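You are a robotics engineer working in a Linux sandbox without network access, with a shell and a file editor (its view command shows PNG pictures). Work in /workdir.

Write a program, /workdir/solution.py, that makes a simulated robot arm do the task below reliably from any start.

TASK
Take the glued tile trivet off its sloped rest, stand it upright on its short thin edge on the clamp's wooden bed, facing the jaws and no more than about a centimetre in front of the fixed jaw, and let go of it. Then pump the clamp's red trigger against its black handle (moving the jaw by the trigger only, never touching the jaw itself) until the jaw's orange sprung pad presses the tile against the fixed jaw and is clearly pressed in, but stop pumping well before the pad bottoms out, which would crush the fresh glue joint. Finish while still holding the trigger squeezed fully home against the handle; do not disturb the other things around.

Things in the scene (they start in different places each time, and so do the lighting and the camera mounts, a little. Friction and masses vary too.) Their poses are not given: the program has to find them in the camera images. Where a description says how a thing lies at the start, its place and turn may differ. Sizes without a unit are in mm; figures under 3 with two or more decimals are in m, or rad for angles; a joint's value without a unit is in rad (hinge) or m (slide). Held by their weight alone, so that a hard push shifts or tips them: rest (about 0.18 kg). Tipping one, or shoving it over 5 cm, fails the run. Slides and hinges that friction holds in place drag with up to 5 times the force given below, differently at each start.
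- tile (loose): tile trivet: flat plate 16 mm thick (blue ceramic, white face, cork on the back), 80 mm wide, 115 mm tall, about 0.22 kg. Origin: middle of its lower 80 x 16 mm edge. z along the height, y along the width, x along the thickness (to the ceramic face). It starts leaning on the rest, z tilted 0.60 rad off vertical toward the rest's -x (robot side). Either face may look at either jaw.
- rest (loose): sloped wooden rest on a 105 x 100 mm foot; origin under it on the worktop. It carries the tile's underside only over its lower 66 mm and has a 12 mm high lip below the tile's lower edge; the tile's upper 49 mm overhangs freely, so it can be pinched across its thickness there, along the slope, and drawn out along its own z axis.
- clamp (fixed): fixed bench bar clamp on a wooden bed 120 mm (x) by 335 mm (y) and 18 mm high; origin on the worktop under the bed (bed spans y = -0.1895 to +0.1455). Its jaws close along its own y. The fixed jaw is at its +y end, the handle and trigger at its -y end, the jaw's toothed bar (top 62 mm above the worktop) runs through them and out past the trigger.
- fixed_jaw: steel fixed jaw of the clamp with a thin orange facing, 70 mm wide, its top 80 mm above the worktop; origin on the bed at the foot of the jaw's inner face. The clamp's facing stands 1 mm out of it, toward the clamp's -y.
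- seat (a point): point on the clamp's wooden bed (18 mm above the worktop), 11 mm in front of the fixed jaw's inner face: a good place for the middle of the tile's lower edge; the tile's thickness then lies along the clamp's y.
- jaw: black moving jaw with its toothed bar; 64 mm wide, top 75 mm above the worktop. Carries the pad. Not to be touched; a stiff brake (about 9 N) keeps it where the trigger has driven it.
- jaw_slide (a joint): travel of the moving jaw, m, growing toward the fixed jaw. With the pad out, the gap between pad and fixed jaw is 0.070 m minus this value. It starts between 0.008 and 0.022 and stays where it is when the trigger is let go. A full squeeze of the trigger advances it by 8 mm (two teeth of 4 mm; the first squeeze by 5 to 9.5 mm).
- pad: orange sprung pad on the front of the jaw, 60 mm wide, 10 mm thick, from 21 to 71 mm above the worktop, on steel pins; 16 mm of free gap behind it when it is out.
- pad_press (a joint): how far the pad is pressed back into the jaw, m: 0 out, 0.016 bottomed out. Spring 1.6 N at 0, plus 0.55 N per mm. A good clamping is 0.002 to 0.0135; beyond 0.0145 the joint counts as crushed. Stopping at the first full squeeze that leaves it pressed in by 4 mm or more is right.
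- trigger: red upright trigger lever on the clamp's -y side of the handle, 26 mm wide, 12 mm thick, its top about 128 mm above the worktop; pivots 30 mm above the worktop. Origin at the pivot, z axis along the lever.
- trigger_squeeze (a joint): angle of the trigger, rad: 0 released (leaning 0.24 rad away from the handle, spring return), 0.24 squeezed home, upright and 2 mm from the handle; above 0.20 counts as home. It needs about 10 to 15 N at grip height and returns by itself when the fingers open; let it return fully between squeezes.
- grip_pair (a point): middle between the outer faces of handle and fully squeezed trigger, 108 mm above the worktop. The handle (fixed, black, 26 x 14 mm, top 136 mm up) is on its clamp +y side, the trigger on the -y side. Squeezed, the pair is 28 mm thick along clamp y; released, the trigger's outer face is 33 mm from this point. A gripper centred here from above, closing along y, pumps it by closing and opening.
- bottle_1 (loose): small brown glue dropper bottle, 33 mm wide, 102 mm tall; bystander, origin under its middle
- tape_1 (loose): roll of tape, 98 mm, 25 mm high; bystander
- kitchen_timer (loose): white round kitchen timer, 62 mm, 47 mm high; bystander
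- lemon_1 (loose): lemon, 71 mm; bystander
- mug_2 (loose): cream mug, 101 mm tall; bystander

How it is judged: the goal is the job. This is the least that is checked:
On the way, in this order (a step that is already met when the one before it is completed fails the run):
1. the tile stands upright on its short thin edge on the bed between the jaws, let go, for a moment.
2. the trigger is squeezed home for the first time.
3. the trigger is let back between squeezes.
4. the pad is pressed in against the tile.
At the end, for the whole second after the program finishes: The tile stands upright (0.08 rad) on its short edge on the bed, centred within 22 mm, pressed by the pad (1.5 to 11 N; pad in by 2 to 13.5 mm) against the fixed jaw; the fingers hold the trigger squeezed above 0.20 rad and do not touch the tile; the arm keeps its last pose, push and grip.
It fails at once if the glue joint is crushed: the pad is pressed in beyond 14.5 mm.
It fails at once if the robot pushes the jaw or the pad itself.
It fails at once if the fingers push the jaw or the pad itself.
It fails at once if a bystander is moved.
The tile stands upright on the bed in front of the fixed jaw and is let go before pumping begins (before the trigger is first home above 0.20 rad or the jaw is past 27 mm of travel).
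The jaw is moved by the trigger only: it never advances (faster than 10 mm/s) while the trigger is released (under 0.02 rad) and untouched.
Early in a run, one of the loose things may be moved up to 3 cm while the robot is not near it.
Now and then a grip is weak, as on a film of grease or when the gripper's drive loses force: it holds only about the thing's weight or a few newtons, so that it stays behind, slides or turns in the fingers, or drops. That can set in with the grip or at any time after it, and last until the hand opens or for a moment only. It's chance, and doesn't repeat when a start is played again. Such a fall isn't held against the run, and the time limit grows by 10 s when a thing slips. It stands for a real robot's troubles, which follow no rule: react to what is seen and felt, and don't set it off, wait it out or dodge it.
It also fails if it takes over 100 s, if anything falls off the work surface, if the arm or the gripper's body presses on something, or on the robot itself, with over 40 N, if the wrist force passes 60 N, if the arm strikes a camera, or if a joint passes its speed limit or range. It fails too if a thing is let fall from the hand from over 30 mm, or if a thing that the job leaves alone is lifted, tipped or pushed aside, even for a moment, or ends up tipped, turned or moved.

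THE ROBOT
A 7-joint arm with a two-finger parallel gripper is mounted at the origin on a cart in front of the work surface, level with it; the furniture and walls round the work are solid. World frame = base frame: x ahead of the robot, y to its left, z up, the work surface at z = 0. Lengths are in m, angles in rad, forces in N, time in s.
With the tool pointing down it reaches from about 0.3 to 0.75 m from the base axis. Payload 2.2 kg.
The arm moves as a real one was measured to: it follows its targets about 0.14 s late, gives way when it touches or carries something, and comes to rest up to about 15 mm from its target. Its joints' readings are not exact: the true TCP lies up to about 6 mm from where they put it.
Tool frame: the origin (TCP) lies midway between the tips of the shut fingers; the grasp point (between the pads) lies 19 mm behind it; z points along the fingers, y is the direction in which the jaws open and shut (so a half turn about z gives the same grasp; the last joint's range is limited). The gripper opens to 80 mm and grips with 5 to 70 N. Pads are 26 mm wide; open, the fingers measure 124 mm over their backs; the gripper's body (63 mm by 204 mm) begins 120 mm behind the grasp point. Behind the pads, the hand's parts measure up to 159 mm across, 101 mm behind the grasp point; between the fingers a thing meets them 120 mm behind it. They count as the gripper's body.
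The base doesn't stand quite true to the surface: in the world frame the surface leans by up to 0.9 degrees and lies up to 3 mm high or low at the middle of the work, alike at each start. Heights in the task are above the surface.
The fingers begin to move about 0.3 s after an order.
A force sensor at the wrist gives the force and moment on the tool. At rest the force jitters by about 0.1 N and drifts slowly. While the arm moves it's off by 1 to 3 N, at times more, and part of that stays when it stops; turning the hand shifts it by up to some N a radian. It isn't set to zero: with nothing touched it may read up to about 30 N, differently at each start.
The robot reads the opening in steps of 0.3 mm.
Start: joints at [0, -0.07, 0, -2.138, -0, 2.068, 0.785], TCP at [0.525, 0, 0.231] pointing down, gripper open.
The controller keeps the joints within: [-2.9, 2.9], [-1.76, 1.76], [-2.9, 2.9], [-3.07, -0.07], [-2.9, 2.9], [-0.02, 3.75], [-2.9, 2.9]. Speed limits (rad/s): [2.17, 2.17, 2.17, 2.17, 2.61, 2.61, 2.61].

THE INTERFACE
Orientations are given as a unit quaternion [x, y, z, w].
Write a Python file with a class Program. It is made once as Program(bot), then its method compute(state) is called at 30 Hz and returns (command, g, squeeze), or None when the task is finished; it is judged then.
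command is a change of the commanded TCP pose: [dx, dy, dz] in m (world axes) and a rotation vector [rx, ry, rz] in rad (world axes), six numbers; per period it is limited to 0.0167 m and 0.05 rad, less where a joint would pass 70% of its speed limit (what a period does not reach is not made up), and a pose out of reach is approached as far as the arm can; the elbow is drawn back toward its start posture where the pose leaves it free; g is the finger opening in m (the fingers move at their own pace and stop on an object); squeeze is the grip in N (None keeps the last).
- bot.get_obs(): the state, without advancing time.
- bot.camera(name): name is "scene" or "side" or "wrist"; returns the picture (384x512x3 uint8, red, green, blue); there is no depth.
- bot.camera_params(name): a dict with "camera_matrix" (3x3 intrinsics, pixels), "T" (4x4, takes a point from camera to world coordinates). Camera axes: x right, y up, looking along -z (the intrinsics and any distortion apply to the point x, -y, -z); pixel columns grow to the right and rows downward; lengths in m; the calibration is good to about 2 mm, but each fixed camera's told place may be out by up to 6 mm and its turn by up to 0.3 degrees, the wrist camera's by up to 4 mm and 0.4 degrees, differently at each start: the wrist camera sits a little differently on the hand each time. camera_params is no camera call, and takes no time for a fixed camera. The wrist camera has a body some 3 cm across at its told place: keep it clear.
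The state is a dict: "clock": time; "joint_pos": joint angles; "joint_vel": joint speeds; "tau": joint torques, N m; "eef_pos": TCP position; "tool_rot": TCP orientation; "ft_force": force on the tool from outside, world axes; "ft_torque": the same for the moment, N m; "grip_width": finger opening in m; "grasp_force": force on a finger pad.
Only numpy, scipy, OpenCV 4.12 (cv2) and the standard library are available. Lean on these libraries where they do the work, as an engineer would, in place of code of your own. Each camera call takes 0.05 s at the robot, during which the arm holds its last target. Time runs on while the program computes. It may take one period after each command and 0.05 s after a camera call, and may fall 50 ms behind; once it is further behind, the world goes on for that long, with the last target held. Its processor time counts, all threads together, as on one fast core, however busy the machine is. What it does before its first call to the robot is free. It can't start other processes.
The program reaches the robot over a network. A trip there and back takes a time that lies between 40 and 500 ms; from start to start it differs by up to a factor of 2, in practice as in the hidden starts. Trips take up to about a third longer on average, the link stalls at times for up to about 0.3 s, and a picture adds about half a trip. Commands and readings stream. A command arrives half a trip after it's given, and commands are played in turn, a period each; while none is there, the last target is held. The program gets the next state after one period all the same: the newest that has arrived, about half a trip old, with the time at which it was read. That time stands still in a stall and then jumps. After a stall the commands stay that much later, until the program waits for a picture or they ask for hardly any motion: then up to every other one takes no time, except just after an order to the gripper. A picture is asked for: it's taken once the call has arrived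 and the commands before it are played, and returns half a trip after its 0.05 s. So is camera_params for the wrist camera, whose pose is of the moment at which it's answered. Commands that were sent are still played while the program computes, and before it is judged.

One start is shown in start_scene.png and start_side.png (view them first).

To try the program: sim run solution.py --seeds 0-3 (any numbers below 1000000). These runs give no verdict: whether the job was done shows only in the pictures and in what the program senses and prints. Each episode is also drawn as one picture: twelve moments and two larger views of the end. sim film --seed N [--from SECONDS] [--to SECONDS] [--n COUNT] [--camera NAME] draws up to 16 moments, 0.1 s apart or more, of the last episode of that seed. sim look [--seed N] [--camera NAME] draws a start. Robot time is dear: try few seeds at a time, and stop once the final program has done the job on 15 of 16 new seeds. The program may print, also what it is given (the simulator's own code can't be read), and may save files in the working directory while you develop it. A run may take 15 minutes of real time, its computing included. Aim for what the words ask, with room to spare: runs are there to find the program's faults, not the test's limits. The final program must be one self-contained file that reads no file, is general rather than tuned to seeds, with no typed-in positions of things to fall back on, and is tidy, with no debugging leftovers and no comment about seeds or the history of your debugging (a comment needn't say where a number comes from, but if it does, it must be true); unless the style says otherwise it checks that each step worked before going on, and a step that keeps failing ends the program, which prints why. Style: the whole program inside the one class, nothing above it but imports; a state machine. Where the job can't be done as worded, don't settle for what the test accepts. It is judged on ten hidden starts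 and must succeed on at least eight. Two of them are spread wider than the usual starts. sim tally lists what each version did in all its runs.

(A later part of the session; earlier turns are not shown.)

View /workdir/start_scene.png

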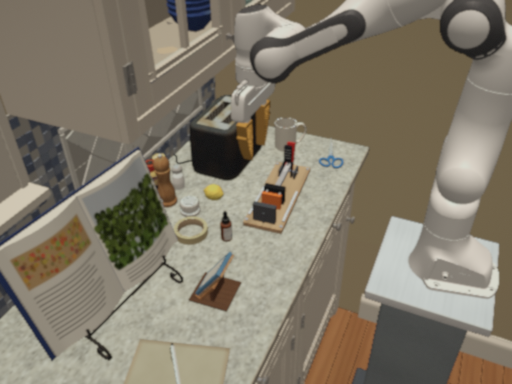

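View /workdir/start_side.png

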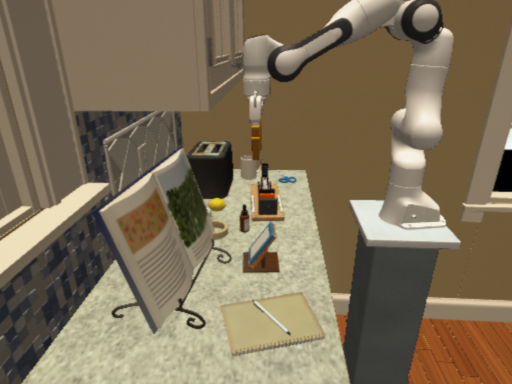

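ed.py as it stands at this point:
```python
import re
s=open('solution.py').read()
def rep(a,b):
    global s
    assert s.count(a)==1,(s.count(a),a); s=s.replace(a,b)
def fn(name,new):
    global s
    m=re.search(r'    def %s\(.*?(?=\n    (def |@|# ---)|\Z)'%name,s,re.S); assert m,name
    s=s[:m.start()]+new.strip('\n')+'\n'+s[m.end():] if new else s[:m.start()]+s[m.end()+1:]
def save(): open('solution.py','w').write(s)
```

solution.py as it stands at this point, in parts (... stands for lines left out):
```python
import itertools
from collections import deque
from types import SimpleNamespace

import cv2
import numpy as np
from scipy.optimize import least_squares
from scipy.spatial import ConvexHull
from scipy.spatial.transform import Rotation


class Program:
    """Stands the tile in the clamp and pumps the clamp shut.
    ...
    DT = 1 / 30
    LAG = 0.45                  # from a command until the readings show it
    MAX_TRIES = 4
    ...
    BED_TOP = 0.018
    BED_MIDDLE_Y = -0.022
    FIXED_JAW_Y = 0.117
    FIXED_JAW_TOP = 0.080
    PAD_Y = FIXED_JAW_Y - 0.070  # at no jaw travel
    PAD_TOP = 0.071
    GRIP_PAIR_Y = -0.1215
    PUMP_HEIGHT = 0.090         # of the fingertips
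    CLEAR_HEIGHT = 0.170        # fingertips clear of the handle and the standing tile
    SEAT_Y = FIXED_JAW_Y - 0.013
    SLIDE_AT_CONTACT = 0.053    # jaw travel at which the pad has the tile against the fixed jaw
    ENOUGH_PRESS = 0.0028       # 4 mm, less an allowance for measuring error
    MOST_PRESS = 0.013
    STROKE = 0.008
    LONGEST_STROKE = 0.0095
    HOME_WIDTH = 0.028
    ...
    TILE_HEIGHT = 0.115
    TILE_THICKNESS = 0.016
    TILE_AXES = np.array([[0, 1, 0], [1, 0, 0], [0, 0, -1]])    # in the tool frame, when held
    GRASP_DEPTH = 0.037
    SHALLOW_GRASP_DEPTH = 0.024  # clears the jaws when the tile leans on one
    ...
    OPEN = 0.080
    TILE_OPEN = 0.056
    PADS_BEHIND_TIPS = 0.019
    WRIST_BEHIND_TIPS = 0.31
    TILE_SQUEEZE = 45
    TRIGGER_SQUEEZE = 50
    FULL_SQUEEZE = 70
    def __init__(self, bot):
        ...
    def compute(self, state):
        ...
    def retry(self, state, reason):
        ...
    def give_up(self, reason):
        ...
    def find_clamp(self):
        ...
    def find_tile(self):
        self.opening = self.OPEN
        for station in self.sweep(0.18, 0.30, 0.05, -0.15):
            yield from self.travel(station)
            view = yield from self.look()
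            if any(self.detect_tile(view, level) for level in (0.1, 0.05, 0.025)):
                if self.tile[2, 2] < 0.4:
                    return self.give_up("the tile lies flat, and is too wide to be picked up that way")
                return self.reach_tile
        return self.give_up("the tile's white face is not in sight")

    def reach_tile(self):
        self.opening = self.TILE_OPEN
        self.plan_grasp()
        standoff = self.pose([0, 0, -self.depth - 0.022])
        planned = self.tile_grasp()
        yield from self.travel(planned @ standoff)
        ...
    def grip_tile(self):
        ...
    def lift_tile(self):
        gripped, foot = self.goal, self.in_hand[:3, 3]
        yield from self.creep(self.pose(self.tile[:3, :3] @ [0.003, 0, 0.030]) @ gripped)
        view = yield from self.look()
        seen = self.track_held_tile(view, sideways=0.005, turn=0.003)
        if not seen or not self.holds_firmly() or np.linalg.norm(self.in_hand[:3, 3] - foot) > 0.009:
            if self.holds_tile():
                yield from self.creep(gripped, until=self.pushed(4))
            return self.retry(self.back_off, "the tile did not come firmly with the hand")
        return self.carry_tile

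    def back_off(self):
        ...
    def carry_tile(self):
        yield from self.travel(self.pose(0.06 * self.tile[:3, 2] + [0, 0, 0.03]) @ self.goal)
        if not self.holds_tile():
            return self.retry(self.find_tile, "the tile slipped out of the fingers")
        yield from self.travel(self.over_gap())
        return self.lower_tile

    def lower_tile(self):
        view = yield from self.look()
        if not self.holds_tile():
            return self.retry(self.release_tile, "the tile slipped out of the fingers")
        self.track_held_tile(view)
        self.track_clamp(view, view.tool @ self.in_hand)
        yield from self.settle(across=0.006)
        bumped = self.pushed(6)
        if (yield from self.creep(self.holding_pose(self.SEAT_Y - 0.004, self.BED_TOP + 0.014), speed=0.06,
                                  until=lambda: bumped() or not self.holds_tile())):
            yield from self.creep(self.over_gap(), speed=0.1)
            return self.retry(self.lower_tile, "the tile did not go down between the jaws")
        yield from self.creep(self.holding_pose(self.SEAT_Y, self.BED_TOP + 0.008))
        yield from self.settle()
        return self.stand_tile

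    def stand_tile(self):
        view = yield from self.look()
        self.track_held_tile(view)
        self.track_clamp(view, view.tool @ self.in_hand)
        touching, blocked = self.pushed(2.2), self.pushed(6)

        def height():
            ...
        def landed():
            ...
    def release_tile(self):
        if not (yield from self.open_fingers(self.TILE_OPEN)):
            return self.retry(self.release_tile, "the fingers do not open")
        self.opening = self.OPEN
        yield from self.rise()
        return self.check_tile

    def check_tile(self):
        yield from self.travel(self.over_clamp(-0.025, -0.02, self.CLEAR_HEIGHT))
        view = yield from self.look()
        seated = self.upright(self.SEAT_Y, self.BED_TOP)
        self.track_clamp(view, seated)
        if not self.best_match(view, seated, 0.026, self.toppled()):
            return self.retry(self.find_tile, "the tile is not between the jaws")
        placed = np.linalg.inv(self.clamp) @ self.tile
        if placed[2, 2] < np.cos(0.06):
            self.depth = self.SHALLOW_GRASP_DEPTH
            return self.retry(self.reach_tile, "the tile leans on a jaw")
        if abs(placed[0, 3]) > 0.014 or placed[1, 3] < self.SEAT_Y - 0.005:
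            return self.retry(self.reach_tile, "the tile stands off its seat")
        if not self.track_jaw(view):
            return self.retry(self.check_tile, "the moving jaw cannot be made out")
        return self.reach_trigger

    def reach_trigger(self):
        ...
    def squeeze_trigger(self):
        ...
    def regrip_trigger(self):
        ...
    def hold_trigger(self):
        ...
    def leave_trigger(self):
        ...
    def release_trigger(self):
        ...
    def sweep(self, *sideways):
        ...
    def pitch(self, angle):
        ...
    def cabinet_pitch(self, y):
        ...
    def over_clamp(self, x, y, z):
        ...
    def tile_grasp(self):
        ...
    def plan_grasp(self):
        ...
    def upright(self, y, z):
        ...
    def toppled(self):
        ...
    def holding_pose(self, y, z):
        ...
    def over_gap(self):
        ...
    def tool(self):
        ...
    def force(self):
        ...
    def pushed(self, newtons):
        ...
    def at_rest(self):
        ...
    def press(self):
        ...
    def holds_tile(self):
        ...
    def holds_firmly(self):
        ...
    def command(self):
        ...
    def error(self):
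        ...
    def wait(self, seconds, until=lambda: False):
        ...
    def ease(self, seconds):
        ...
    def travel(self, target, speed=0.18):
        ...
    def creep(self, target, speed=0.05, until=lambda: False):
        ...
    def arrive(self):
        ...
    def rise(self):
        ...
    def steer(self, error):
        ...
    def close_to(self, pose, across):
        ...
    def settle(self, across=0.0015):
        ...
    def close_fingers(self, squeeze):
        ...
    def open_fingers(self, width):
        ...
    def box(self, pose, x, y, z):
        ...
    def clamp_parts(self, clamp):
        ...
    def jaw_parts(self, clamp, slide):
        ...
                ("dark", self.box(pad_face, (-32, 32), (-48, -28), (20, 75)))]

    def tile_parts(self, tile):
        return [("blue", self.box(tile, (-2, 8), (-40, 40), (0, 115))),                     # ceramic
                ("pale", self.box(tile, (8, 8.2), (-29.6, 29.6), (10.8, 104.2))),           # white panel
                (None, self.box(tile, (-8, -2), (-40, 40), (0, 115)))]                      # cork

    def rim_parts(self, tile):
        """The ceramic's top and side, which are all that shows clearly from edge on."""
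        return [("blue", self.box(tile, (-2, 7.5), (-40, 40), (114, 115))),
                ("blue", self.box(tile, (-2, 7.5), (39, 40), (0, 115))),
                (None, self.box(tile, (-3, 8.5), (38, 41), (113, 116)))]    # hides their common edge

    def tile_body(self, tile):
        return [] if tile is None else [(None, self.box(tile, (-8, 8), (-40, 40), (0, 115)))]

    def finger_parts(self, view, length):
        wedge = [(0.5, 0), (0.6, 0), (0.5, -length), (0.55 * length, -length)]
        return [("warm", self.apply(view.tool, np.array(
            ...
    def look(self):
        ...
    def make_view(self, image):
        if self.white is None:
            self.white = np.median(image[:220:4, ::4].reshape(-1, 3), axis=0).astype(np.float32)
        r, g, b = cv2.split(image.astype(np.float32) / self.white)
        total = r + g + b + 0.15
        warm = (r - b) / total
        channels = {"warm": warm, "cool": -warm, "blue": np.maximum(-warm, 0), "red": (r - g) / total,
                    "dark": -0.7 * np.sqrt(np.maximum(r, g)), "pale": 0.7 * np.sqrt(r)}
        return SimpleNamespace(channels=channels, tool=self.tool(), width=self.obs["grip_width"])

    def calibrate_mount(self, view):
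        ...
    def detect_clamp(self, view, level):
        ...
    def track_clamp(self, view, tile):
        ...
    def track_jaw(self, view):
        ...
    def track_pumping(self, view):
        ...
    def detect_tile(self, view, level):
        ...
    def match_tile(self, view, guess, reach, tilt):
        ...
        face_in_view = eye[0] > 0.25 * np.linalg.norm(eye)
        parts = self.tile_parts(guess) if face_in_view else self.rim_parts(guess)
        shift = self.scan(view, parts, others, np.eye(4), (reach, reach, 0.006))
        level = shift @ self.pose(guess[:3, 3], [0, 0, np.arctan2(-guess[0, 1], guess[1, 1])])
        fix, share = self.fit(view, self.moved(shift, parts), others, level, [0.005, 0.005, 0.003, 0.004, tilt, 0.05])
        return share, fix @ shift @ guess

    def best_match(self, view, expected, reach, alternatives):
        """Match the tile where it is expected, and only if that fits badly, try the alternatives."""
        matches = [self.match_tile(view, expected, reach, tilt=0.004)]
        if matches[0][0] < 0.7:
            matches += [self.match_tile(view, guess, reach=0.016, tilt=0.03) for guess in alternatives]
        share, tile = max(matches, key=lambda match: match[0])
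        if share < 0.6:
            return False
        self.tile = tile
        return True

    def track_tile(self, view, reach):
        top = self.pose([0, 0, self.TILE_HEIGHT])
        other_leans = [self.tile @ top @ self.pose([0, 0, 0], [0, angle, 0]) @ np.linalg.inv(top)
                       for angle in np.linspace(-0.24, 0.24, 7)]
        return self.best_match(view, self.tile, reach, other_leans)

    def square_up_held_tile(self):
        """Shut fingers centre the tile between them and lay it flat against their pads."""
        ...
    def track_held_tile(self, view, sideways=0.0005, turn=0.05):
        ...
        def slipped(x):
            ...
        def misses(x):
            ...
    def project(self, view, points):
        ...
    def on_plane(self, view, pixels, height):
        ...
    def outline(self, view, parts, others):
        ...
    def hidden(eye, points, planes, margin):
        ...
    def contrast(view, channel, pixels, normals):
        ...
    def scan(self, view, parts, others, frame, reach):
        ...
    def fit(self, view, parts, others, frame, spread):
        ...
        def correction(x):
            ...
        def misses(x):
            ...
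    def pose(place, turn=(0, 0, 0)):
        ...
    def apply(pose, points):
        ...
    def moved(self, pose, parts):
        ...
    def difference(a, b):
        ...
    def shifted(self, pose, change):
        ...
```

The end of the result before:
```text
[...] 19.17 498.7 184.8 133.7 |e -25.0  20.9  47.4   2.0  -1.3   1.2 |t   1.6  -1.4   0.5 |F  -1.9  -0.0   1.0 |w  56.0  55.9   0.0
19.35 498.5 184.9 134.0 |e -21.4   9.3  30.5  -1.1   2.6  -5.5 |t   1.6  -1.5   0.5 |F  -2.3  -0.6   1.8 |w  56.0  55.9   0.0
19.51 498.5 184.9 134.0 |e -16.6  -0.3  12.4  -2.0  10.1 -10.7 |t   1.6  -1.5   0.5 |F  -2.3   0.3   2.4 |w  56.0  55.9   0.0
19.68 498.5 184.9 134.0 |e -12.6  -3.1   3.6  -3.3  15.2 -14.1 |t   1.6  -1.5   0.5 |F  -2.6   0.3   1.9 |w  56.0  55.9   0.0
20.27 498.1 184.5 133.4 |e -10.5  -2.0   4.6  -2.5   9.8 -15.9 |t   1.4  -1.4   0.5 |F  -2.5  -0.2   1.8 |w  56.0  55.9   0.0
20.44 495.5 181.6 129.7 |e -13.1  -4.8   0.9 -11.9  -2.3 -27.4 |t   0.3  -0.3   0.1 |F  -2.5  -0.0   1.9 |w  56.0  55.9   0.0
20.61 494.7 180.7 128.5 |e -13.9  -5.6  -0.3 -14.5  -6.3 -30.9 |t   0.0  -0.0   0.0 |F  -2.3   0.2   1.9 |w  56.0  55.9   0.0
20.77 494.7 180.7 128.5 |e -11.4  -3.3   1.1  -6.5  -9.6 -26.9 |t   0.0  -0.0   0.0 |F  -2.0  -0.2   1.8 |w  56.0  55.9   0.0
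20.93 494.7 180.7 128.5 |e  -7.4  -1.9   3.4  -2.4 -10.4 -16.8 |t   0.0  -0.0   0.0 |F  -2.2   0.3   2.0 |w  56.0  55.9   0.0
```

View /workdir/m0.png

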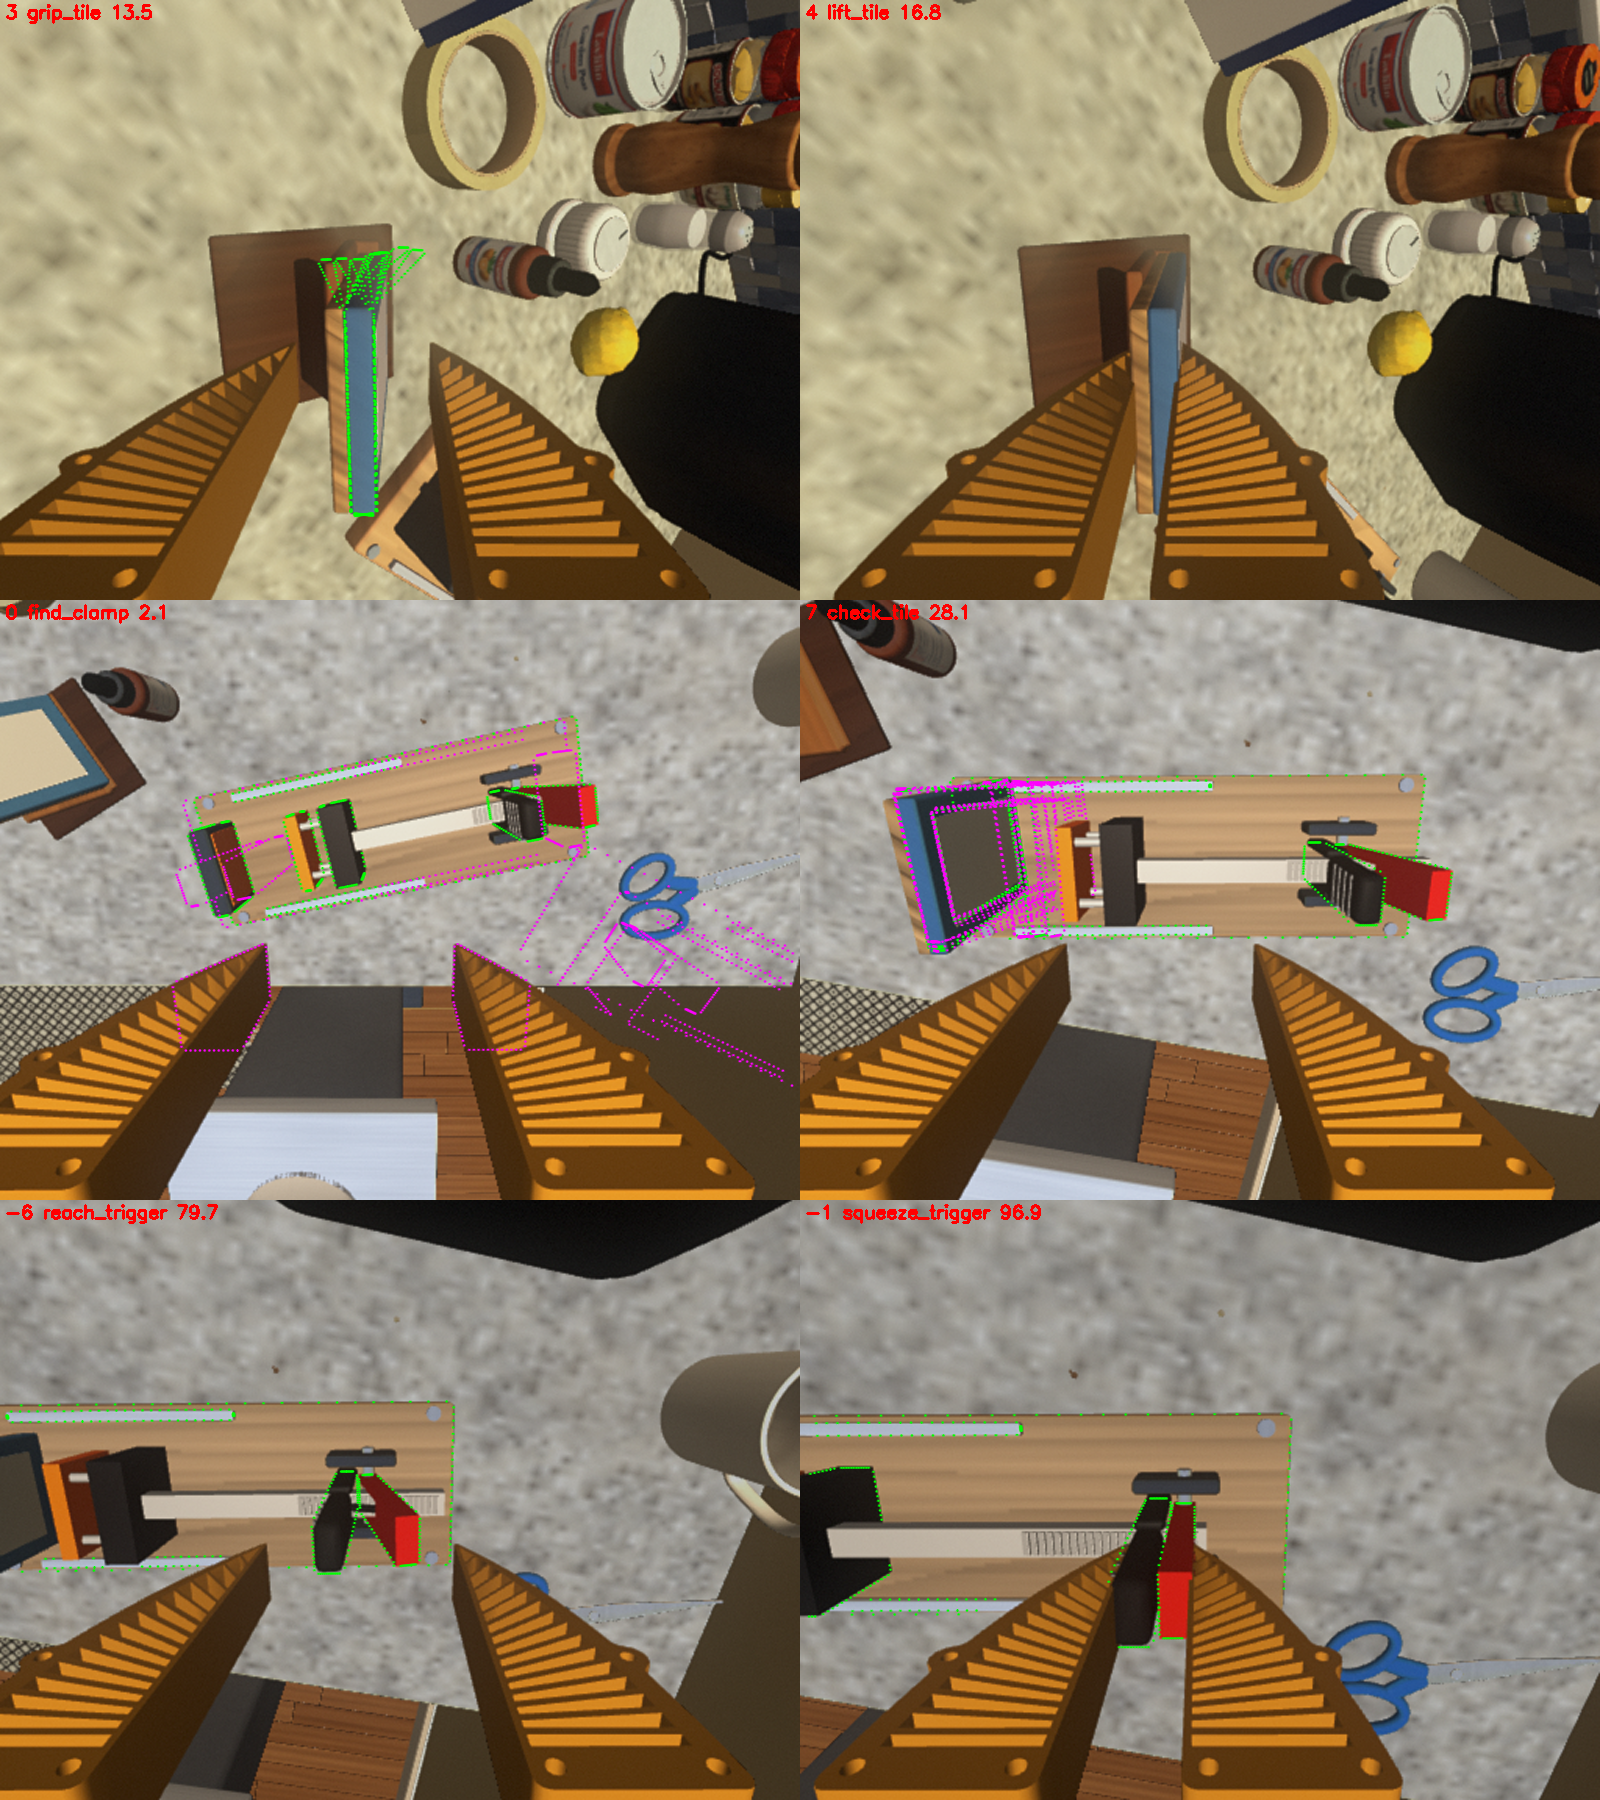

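```bash
cd /workdir; cat > e11.py <<'E'
from ed import *
fn('track_held_tile','''
    def track_held_tile(self, view, just_gripped=False):
        """Measure how the tile has slid in the fingers, and turned or, if just gripped, shifted sideways.

        Down the picture the rim's colour steps at the near lower corner and at both upper corners.
        """
        column, row = self.project(view, self.apply(view.tool, np.array([0.0, 0.002, -0.02]))).astype(int)
        profile = view.channels["lit blue"][:, column - 22:column + 22].max(axis=1)
        if not self.holds_tile() or profile[row] < 0.06:
            return False
        steps = gaussian_filter1d(profile / profile[row], 1.0, order=1)
        amounts, slides = np.linspace(-1, 1, 81), np.arange(-0.03, 0.035, 0.0005)
        moves = [self.pose([0.012 * a, 0, 0]) if just_gripped else self.pitch(0.4 * a) for a in amounts]
        corners = np.array([[0.003, 0.04, 0], [0.003, 0.04, self.TILE_HEIGHT], [0.003, -0.04, self.TILE_HEIGHT]])
        points = np.array([self.apply(view.tool @ move @ self.in_hand, corners) for move in moves])
        rows = self.project(view, points + slides[:, None, None, None] * view.tool[:3, 2])[..., 1]
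        lower, near, far = np.moveaxis(np.interp(rows, np.arange(len(steps)), steps), -1, 0)
        score = lower * (rows[..., 0] < rows[..., 1] - 4) + np.abs(near) - far
        score -= 0.15 * np.abs(amounts) + 3 * np.abs(slides)[:, None]
        slide, move = np.unravel_index(score.argmax(), score.shape)
        self.in_hand = self.pose([0, 0, slides[slide]]) @ moves[move] @ self.in_hand
        return True
''')
rep("view, sideways=0.005, turn=0.003)","view, just_gripped=True)")
rep("from scipy.optimize","from scipy.ndimage import gaussian_filter1d\nfrom scipy.optimize")
rep('''"blue": np.maximum(-warm, 0), "red": (r - g) / total,
''','''"red": (r - g) / total,
                    "blue": np.maximum(-warm, 0), "lit blue": np.maximum(b - r, 0),
''')
fn('rim_parts','''
    def rim_parts(self, tile):
        """The ceramic's top and side, which are all that shows clearly from edge on."""
        return [("lit blue", self.box(tile, (-2, 7.5), (-40, 40), (114, 115))),
                ("blue", self.box(tile, (-2, 7.5), (39, 40), (0, 112))),
                (None, self.box(tile, (-3, 8.5), (38, 41), (110, 113)))]    # hides the side's upper end
''')
rep("[0.003, 0, 0.030]","[0.005, 0, 0.040]")
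rep("0.06 * self.tile[:3, 2]","0.05 * self.tile[:3, 2]")
fn('best_match','''
    def best_match(self, view, expected, reach, alternatives):
        """Match the tile where it is expected, and take an alternative only if it fits clearly better."""
        share, tile = self.match_tile(view, expected, reach, tilt=0.004)
        if share < 0.72:
            other = max((self.match_tile(view, guess, reach=0.016, tilt=0.03) for guess in alternatives),
                        key=lambda match: match[0])
            if other[0] > share + 0.12:
                share, tile = other
        if share < 0.5:
            return False
        self.tile = tile
        return True
''')
save()
E
python3 e11.py; cat > t3.py <<'E'
import pickle,numpy as np,glob,sys
from solution import *
np.set_printoptions(precision=1,suppress=True,linewidth=200)
def ld(a):
    p=Program.__new__(Program);p.__dict__.update(a['mem']);p.obs=a['obs'];return p,p.make_view(a['im'])
for f in sorted(glob.glob('d/s*.pkl')):
  if f in('d/s2.pkl',):continue
  sh,_=pickle.load(open(f,'rb'));o=[];h=None
  for a in sh:
    p,v=ld(a);st=a['state']
    if st=='lift_tile': h=p.in_hand
    if st in('lift_tile','lower_tile','stand_tile') and sys.argv[1]=='h':
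      p.in_hand=h;ok=p.track_held_tile(v,st=='lift_tile');d=p.in_hand-h;h=p.in_hand;o.append('%s%s(%.0f %.0f %.0f)'%(st[:2],'' if ok else '!',d[0,3]*1e3,d[2,3]*1e3,d[0,2]*1e3))
    if sys.argv[1]=='m':
      if st in('reach_tile','grip_tile'):
        q,t=p.match_tile(v,p.tile,.036 if st[0]=='r' else .012,.004);o.append('%s %.2f %.0f'%(st[0],q,(np.linalg.inv(v.tool)@t)[2,3]*1e3))
      if st=='check_tile':
        g=p.upright(p.SEAT_Y,p.BED_TOP);p.track_clamp(v,g);q,t=p.match_tile(v,g,.026,.004);o.append('C %.2f %s'%(q,(np.linalg.inv(p.clamp)@t)[:3,3]*1e3))
  print(f[3:-4],*o,sep='  ')
E
python3 t3.py h; python3 t3.py m; python3 - <<'E'
import pickle,cv2,numpy as np
from solution import Program
a=pickle.load(open('d/s2003.pkl','rb'))[0][7];p=Program.__new__(Program);p.__dict__.update(a['mem']);p.obs=a['obs'];v=p.make_view(a['im'])
g=lambda c:cv2.cvtColor(np.clip(v.channels[c]*500,0,255).astype(np.uint8),8)
cv2.imwrite('m0.png',cv2.resize(np.hstack([x[100:240,40:170] for x in(a['im'][...,::-1],g('blue'),g('pale'))]),None,fx=4,fy=4,interpolation=0))
E
```

View /workdir/m0.png

```text
1000  li(3 5 0)  lo(-2 0 20)  st(2 -0 -20)
1001  li(0 0 0)  lo(-1 -0 10)  st(0 0 0)
1002  li(-0 2 0)  lo(1 -0 -10)  st(-1 0 10)
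1003  li(1 -1 0)  lo(-1 0 10)  st(0 0 0)
1004  li(-1 1 0)  lo(0 0 0)  st(0 0 0)
1005  li(-0 0 0)  lo(0 0 0)  st(0 0 0)
1006  li(-0 1 0)  lo(0 0 0)  st(0 0 0)
1007  li(-1 2 0)  lo(0 0 0)  st(0 0 0)
19  li(0 0 0)  lo(-2 -0 20)  st(0 0 0)
20  li(-0 -1 0)  lo(-1 -0 10)  st(0 0 0)
2000  li(-1 1 0)  li(0 -0 0)
2003  li(-1 1 0)  lo(0 0 0)  st(0 0 0)  li(-5 6 0)  li(-1 2 0)  li(-3 4 0)  li(2 -1 0)  lo(0 0 0)  st(-1 0 10)
21  li(-0 -0 0)  lo(-1 1 10)  st(0 0 0)
22  li(0 -0 0)  lo(-1 0 10)  st(0 0 0)
23  li(2 -1 0)  lo(0 0 0)  st(0 0 0)
25  li(-2 4 0)  lo(0 0 0)  st(0 0 0)
26  li(-7 19 0)  li(-1 0 0)  lo(-3 -2 28)  st(2 1 -19)
27  li(-0 1 0)  lo(0 0 0)  li(-0 2 0)  lo(0 -0 0)  st(0 0 0)
28  li(3 1 0)  lo(-1 -0 10)  st(0 0 0)
29  li(-1 0 0)  lo(0 0 0)  li(2 -3 0)  lo(0 0 0)  st(1 3 -10)
1000  r 0.99 141  g 0.86 69  C 1.00 [  0.8 106.6  14.8]
1001  r 0.96 132  g 0.91 75  C 1.00 [  0.9 105.6  14.5]
1002  r 0.84 132  g 0.93 79  C 1.00 [  1.2 106.7  15.2]
1003  r 0.94 134  g 0.86 77  r 0.97 137  g 0.97 77  C 1.00 [  3.  106.6  14.7]
1004  r 0.83 138  g 0.80 77  C 1.00 [  1.  105.4  14.9]
1005  r 1.00 136  g 0.94 75  C 1.00 [  0.  108.9  13.2]
1006  r 0.90 138  g 0.84 78  C 1.00 [  1.5 106.1  14.7]
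1007  r 0.93 134  g 0.86 76  C 1.00 [ -1.  106.4  14.4]
19  r 1.00 133  g 0.91 68  C 0.59 [  7.  107.3  22.6]
20  r 1.00 138  g 0.85 73  C 1.00 [  1.8 107.5  15.1]
2000  r 0.79 136  g 0.68 78  r 0.81 131  g 0.77 76
2003  r 0.82 133  g 0.84 78  C 0.58 [ 13.7 108.1  19.2]  r 0.89 143  g 0.76 76  r 0.86 137  g 0.80 80  r 0.88 138  g 0.81 78  r 1.00 134  g 0.96 77  C 1.00 [  1.8 106.3  14.4]
21  r 0.89 135  g 0.82 74  C 1.00 [  2.  105.4  15.1]
22  r 1.00 135  g 0.92 78  C 1.00 [  1.2 106.6  14.5]
23  r 0.85 130  g 0.88 65  C 1.00 [  2.7 108.6  14.8]
25  r 1.00 135  g 0.86 75  C 1.00 [  1.1 106.6  14.2]
26  r 1.00 127  g 0.89 73  r 0.99 129  g 0.89 72  C 1.00 [  1.1 106.5  14.8]
27  r 0.88 132  g 0.90 76  C 0.20 [  2.1 103.4  10. ]  r 0.68 146  g 0.94 89  C 1.00 [  0.6 107.   15. ]
28  r 1.00 138  g 0.88 75  C 1.00 [  0.3 107.2  14.6]
29  r 1.00 133  g 0.86 78  C 0.54 [  5.2 117.6  18.2]  r 0.96 135  g 0.88 90  C 1.00 [  1.5 106.6  14.6]
```

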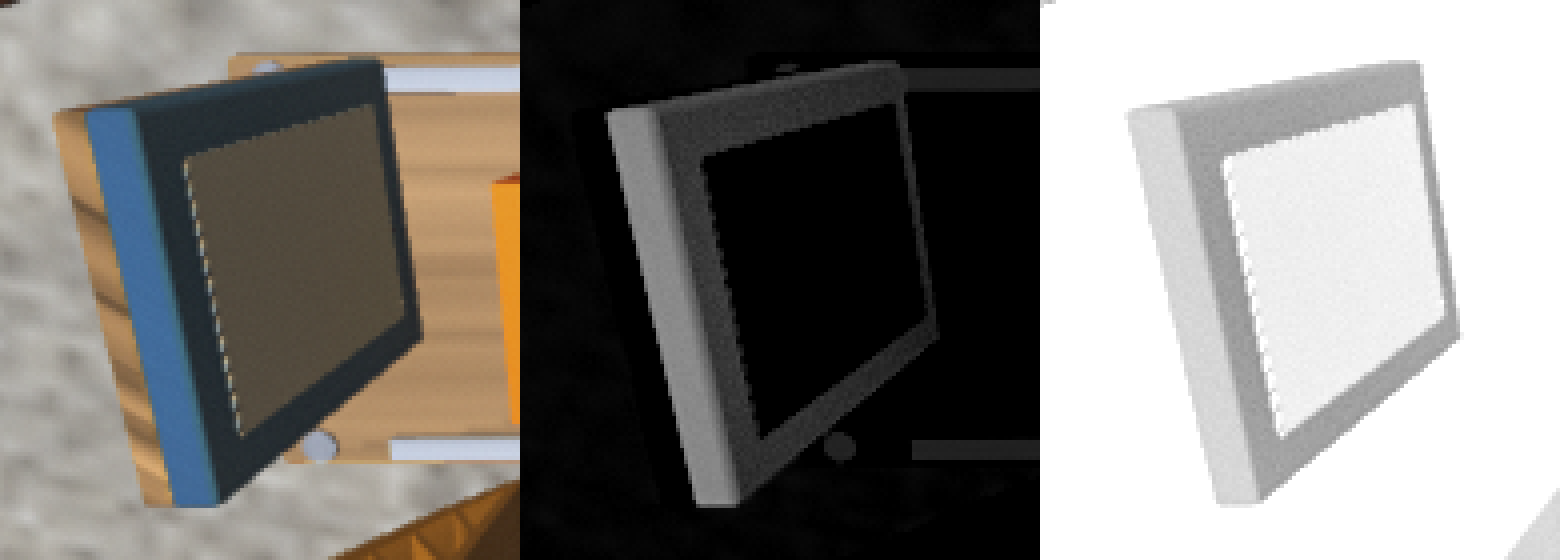

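```bash
cd /workdir; python3 - <<'E'
import pickle,cv2,numpy as np
from solution import *
np.set_printoptions(precision=1,suppress=True)
o=[]
for s in (2003,19):
  a=[a for a in pickle.load(open(f'd/s{s}.pkl','rb'))[0] if a['state']=='check_tile'][0];p=Program.__new__(Program);p.__dict__.update(a['mem']);p.obs=a['obs'];v=p.make_view(a['im'])
  g=p.upright(p.SEAT_Y,p.BED_TOP);p.track_clamp(v,g)
  pr=lambda q,t:print(s,round(q,2),(np.linalg.inv(p.clamp)@t)[:3,3]*1e3,Rotation.from_matrix((np.linalg.inv(p.clamp)@t)[:3,:3]).as_euler('ZYX')*1e3)
  q,t=p.match_tile(v,g,.026,.004);pr(q,t)
  im=cv2.resize(a['im'][100:240,30:190,::-1],None,fx=5,fy=5)
  for _,P,_ in p.outline(v,p.tile_parts(t),[]):
    for u in p.project(v,P): cv2.circle(im,tuple(((u-[30,100]+.5)*5).astype(int)),2,(0,255,0),-1)
  o.append(im)
  pr(*p.match_tile(v,t,.004,.004));pr(*p.match_tile(v,g,.026,.02))
  print(p.detect_tile(v,.05));pr(0,p.tile)
cv2.imwrite('m0.png',np.hstack(o))
E
```

View /workdir/m0.png

```text
2003 0.58 [ 13.7 108.1  19.2] [-1521.9    -1.2    -0.1]
2003 0.58 [ 13.6 108.2  18.7] [-1522.7    -2.5     3.6]
2003 0.57 [ 13.5 108.3  18.3] [-1520.8    -4.1    -0.3]
True
2003 0 [ 18.6 109.3  16.3] [-1563.6    -6.8    77.8]
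19 0.59 [  7.  107.3  22.6] [-1546.8     7.5     6.5]
19 0.64 [  7.3 107.6  22.1] [-1549.3     8.7    12.9]
19 0.61 [  7.5 106.6  24.8] [-1548.6    14.1     6.2]
True
19 0 [  9.8 109.6  17.3] [-1578.1     0.5    71.1]
```

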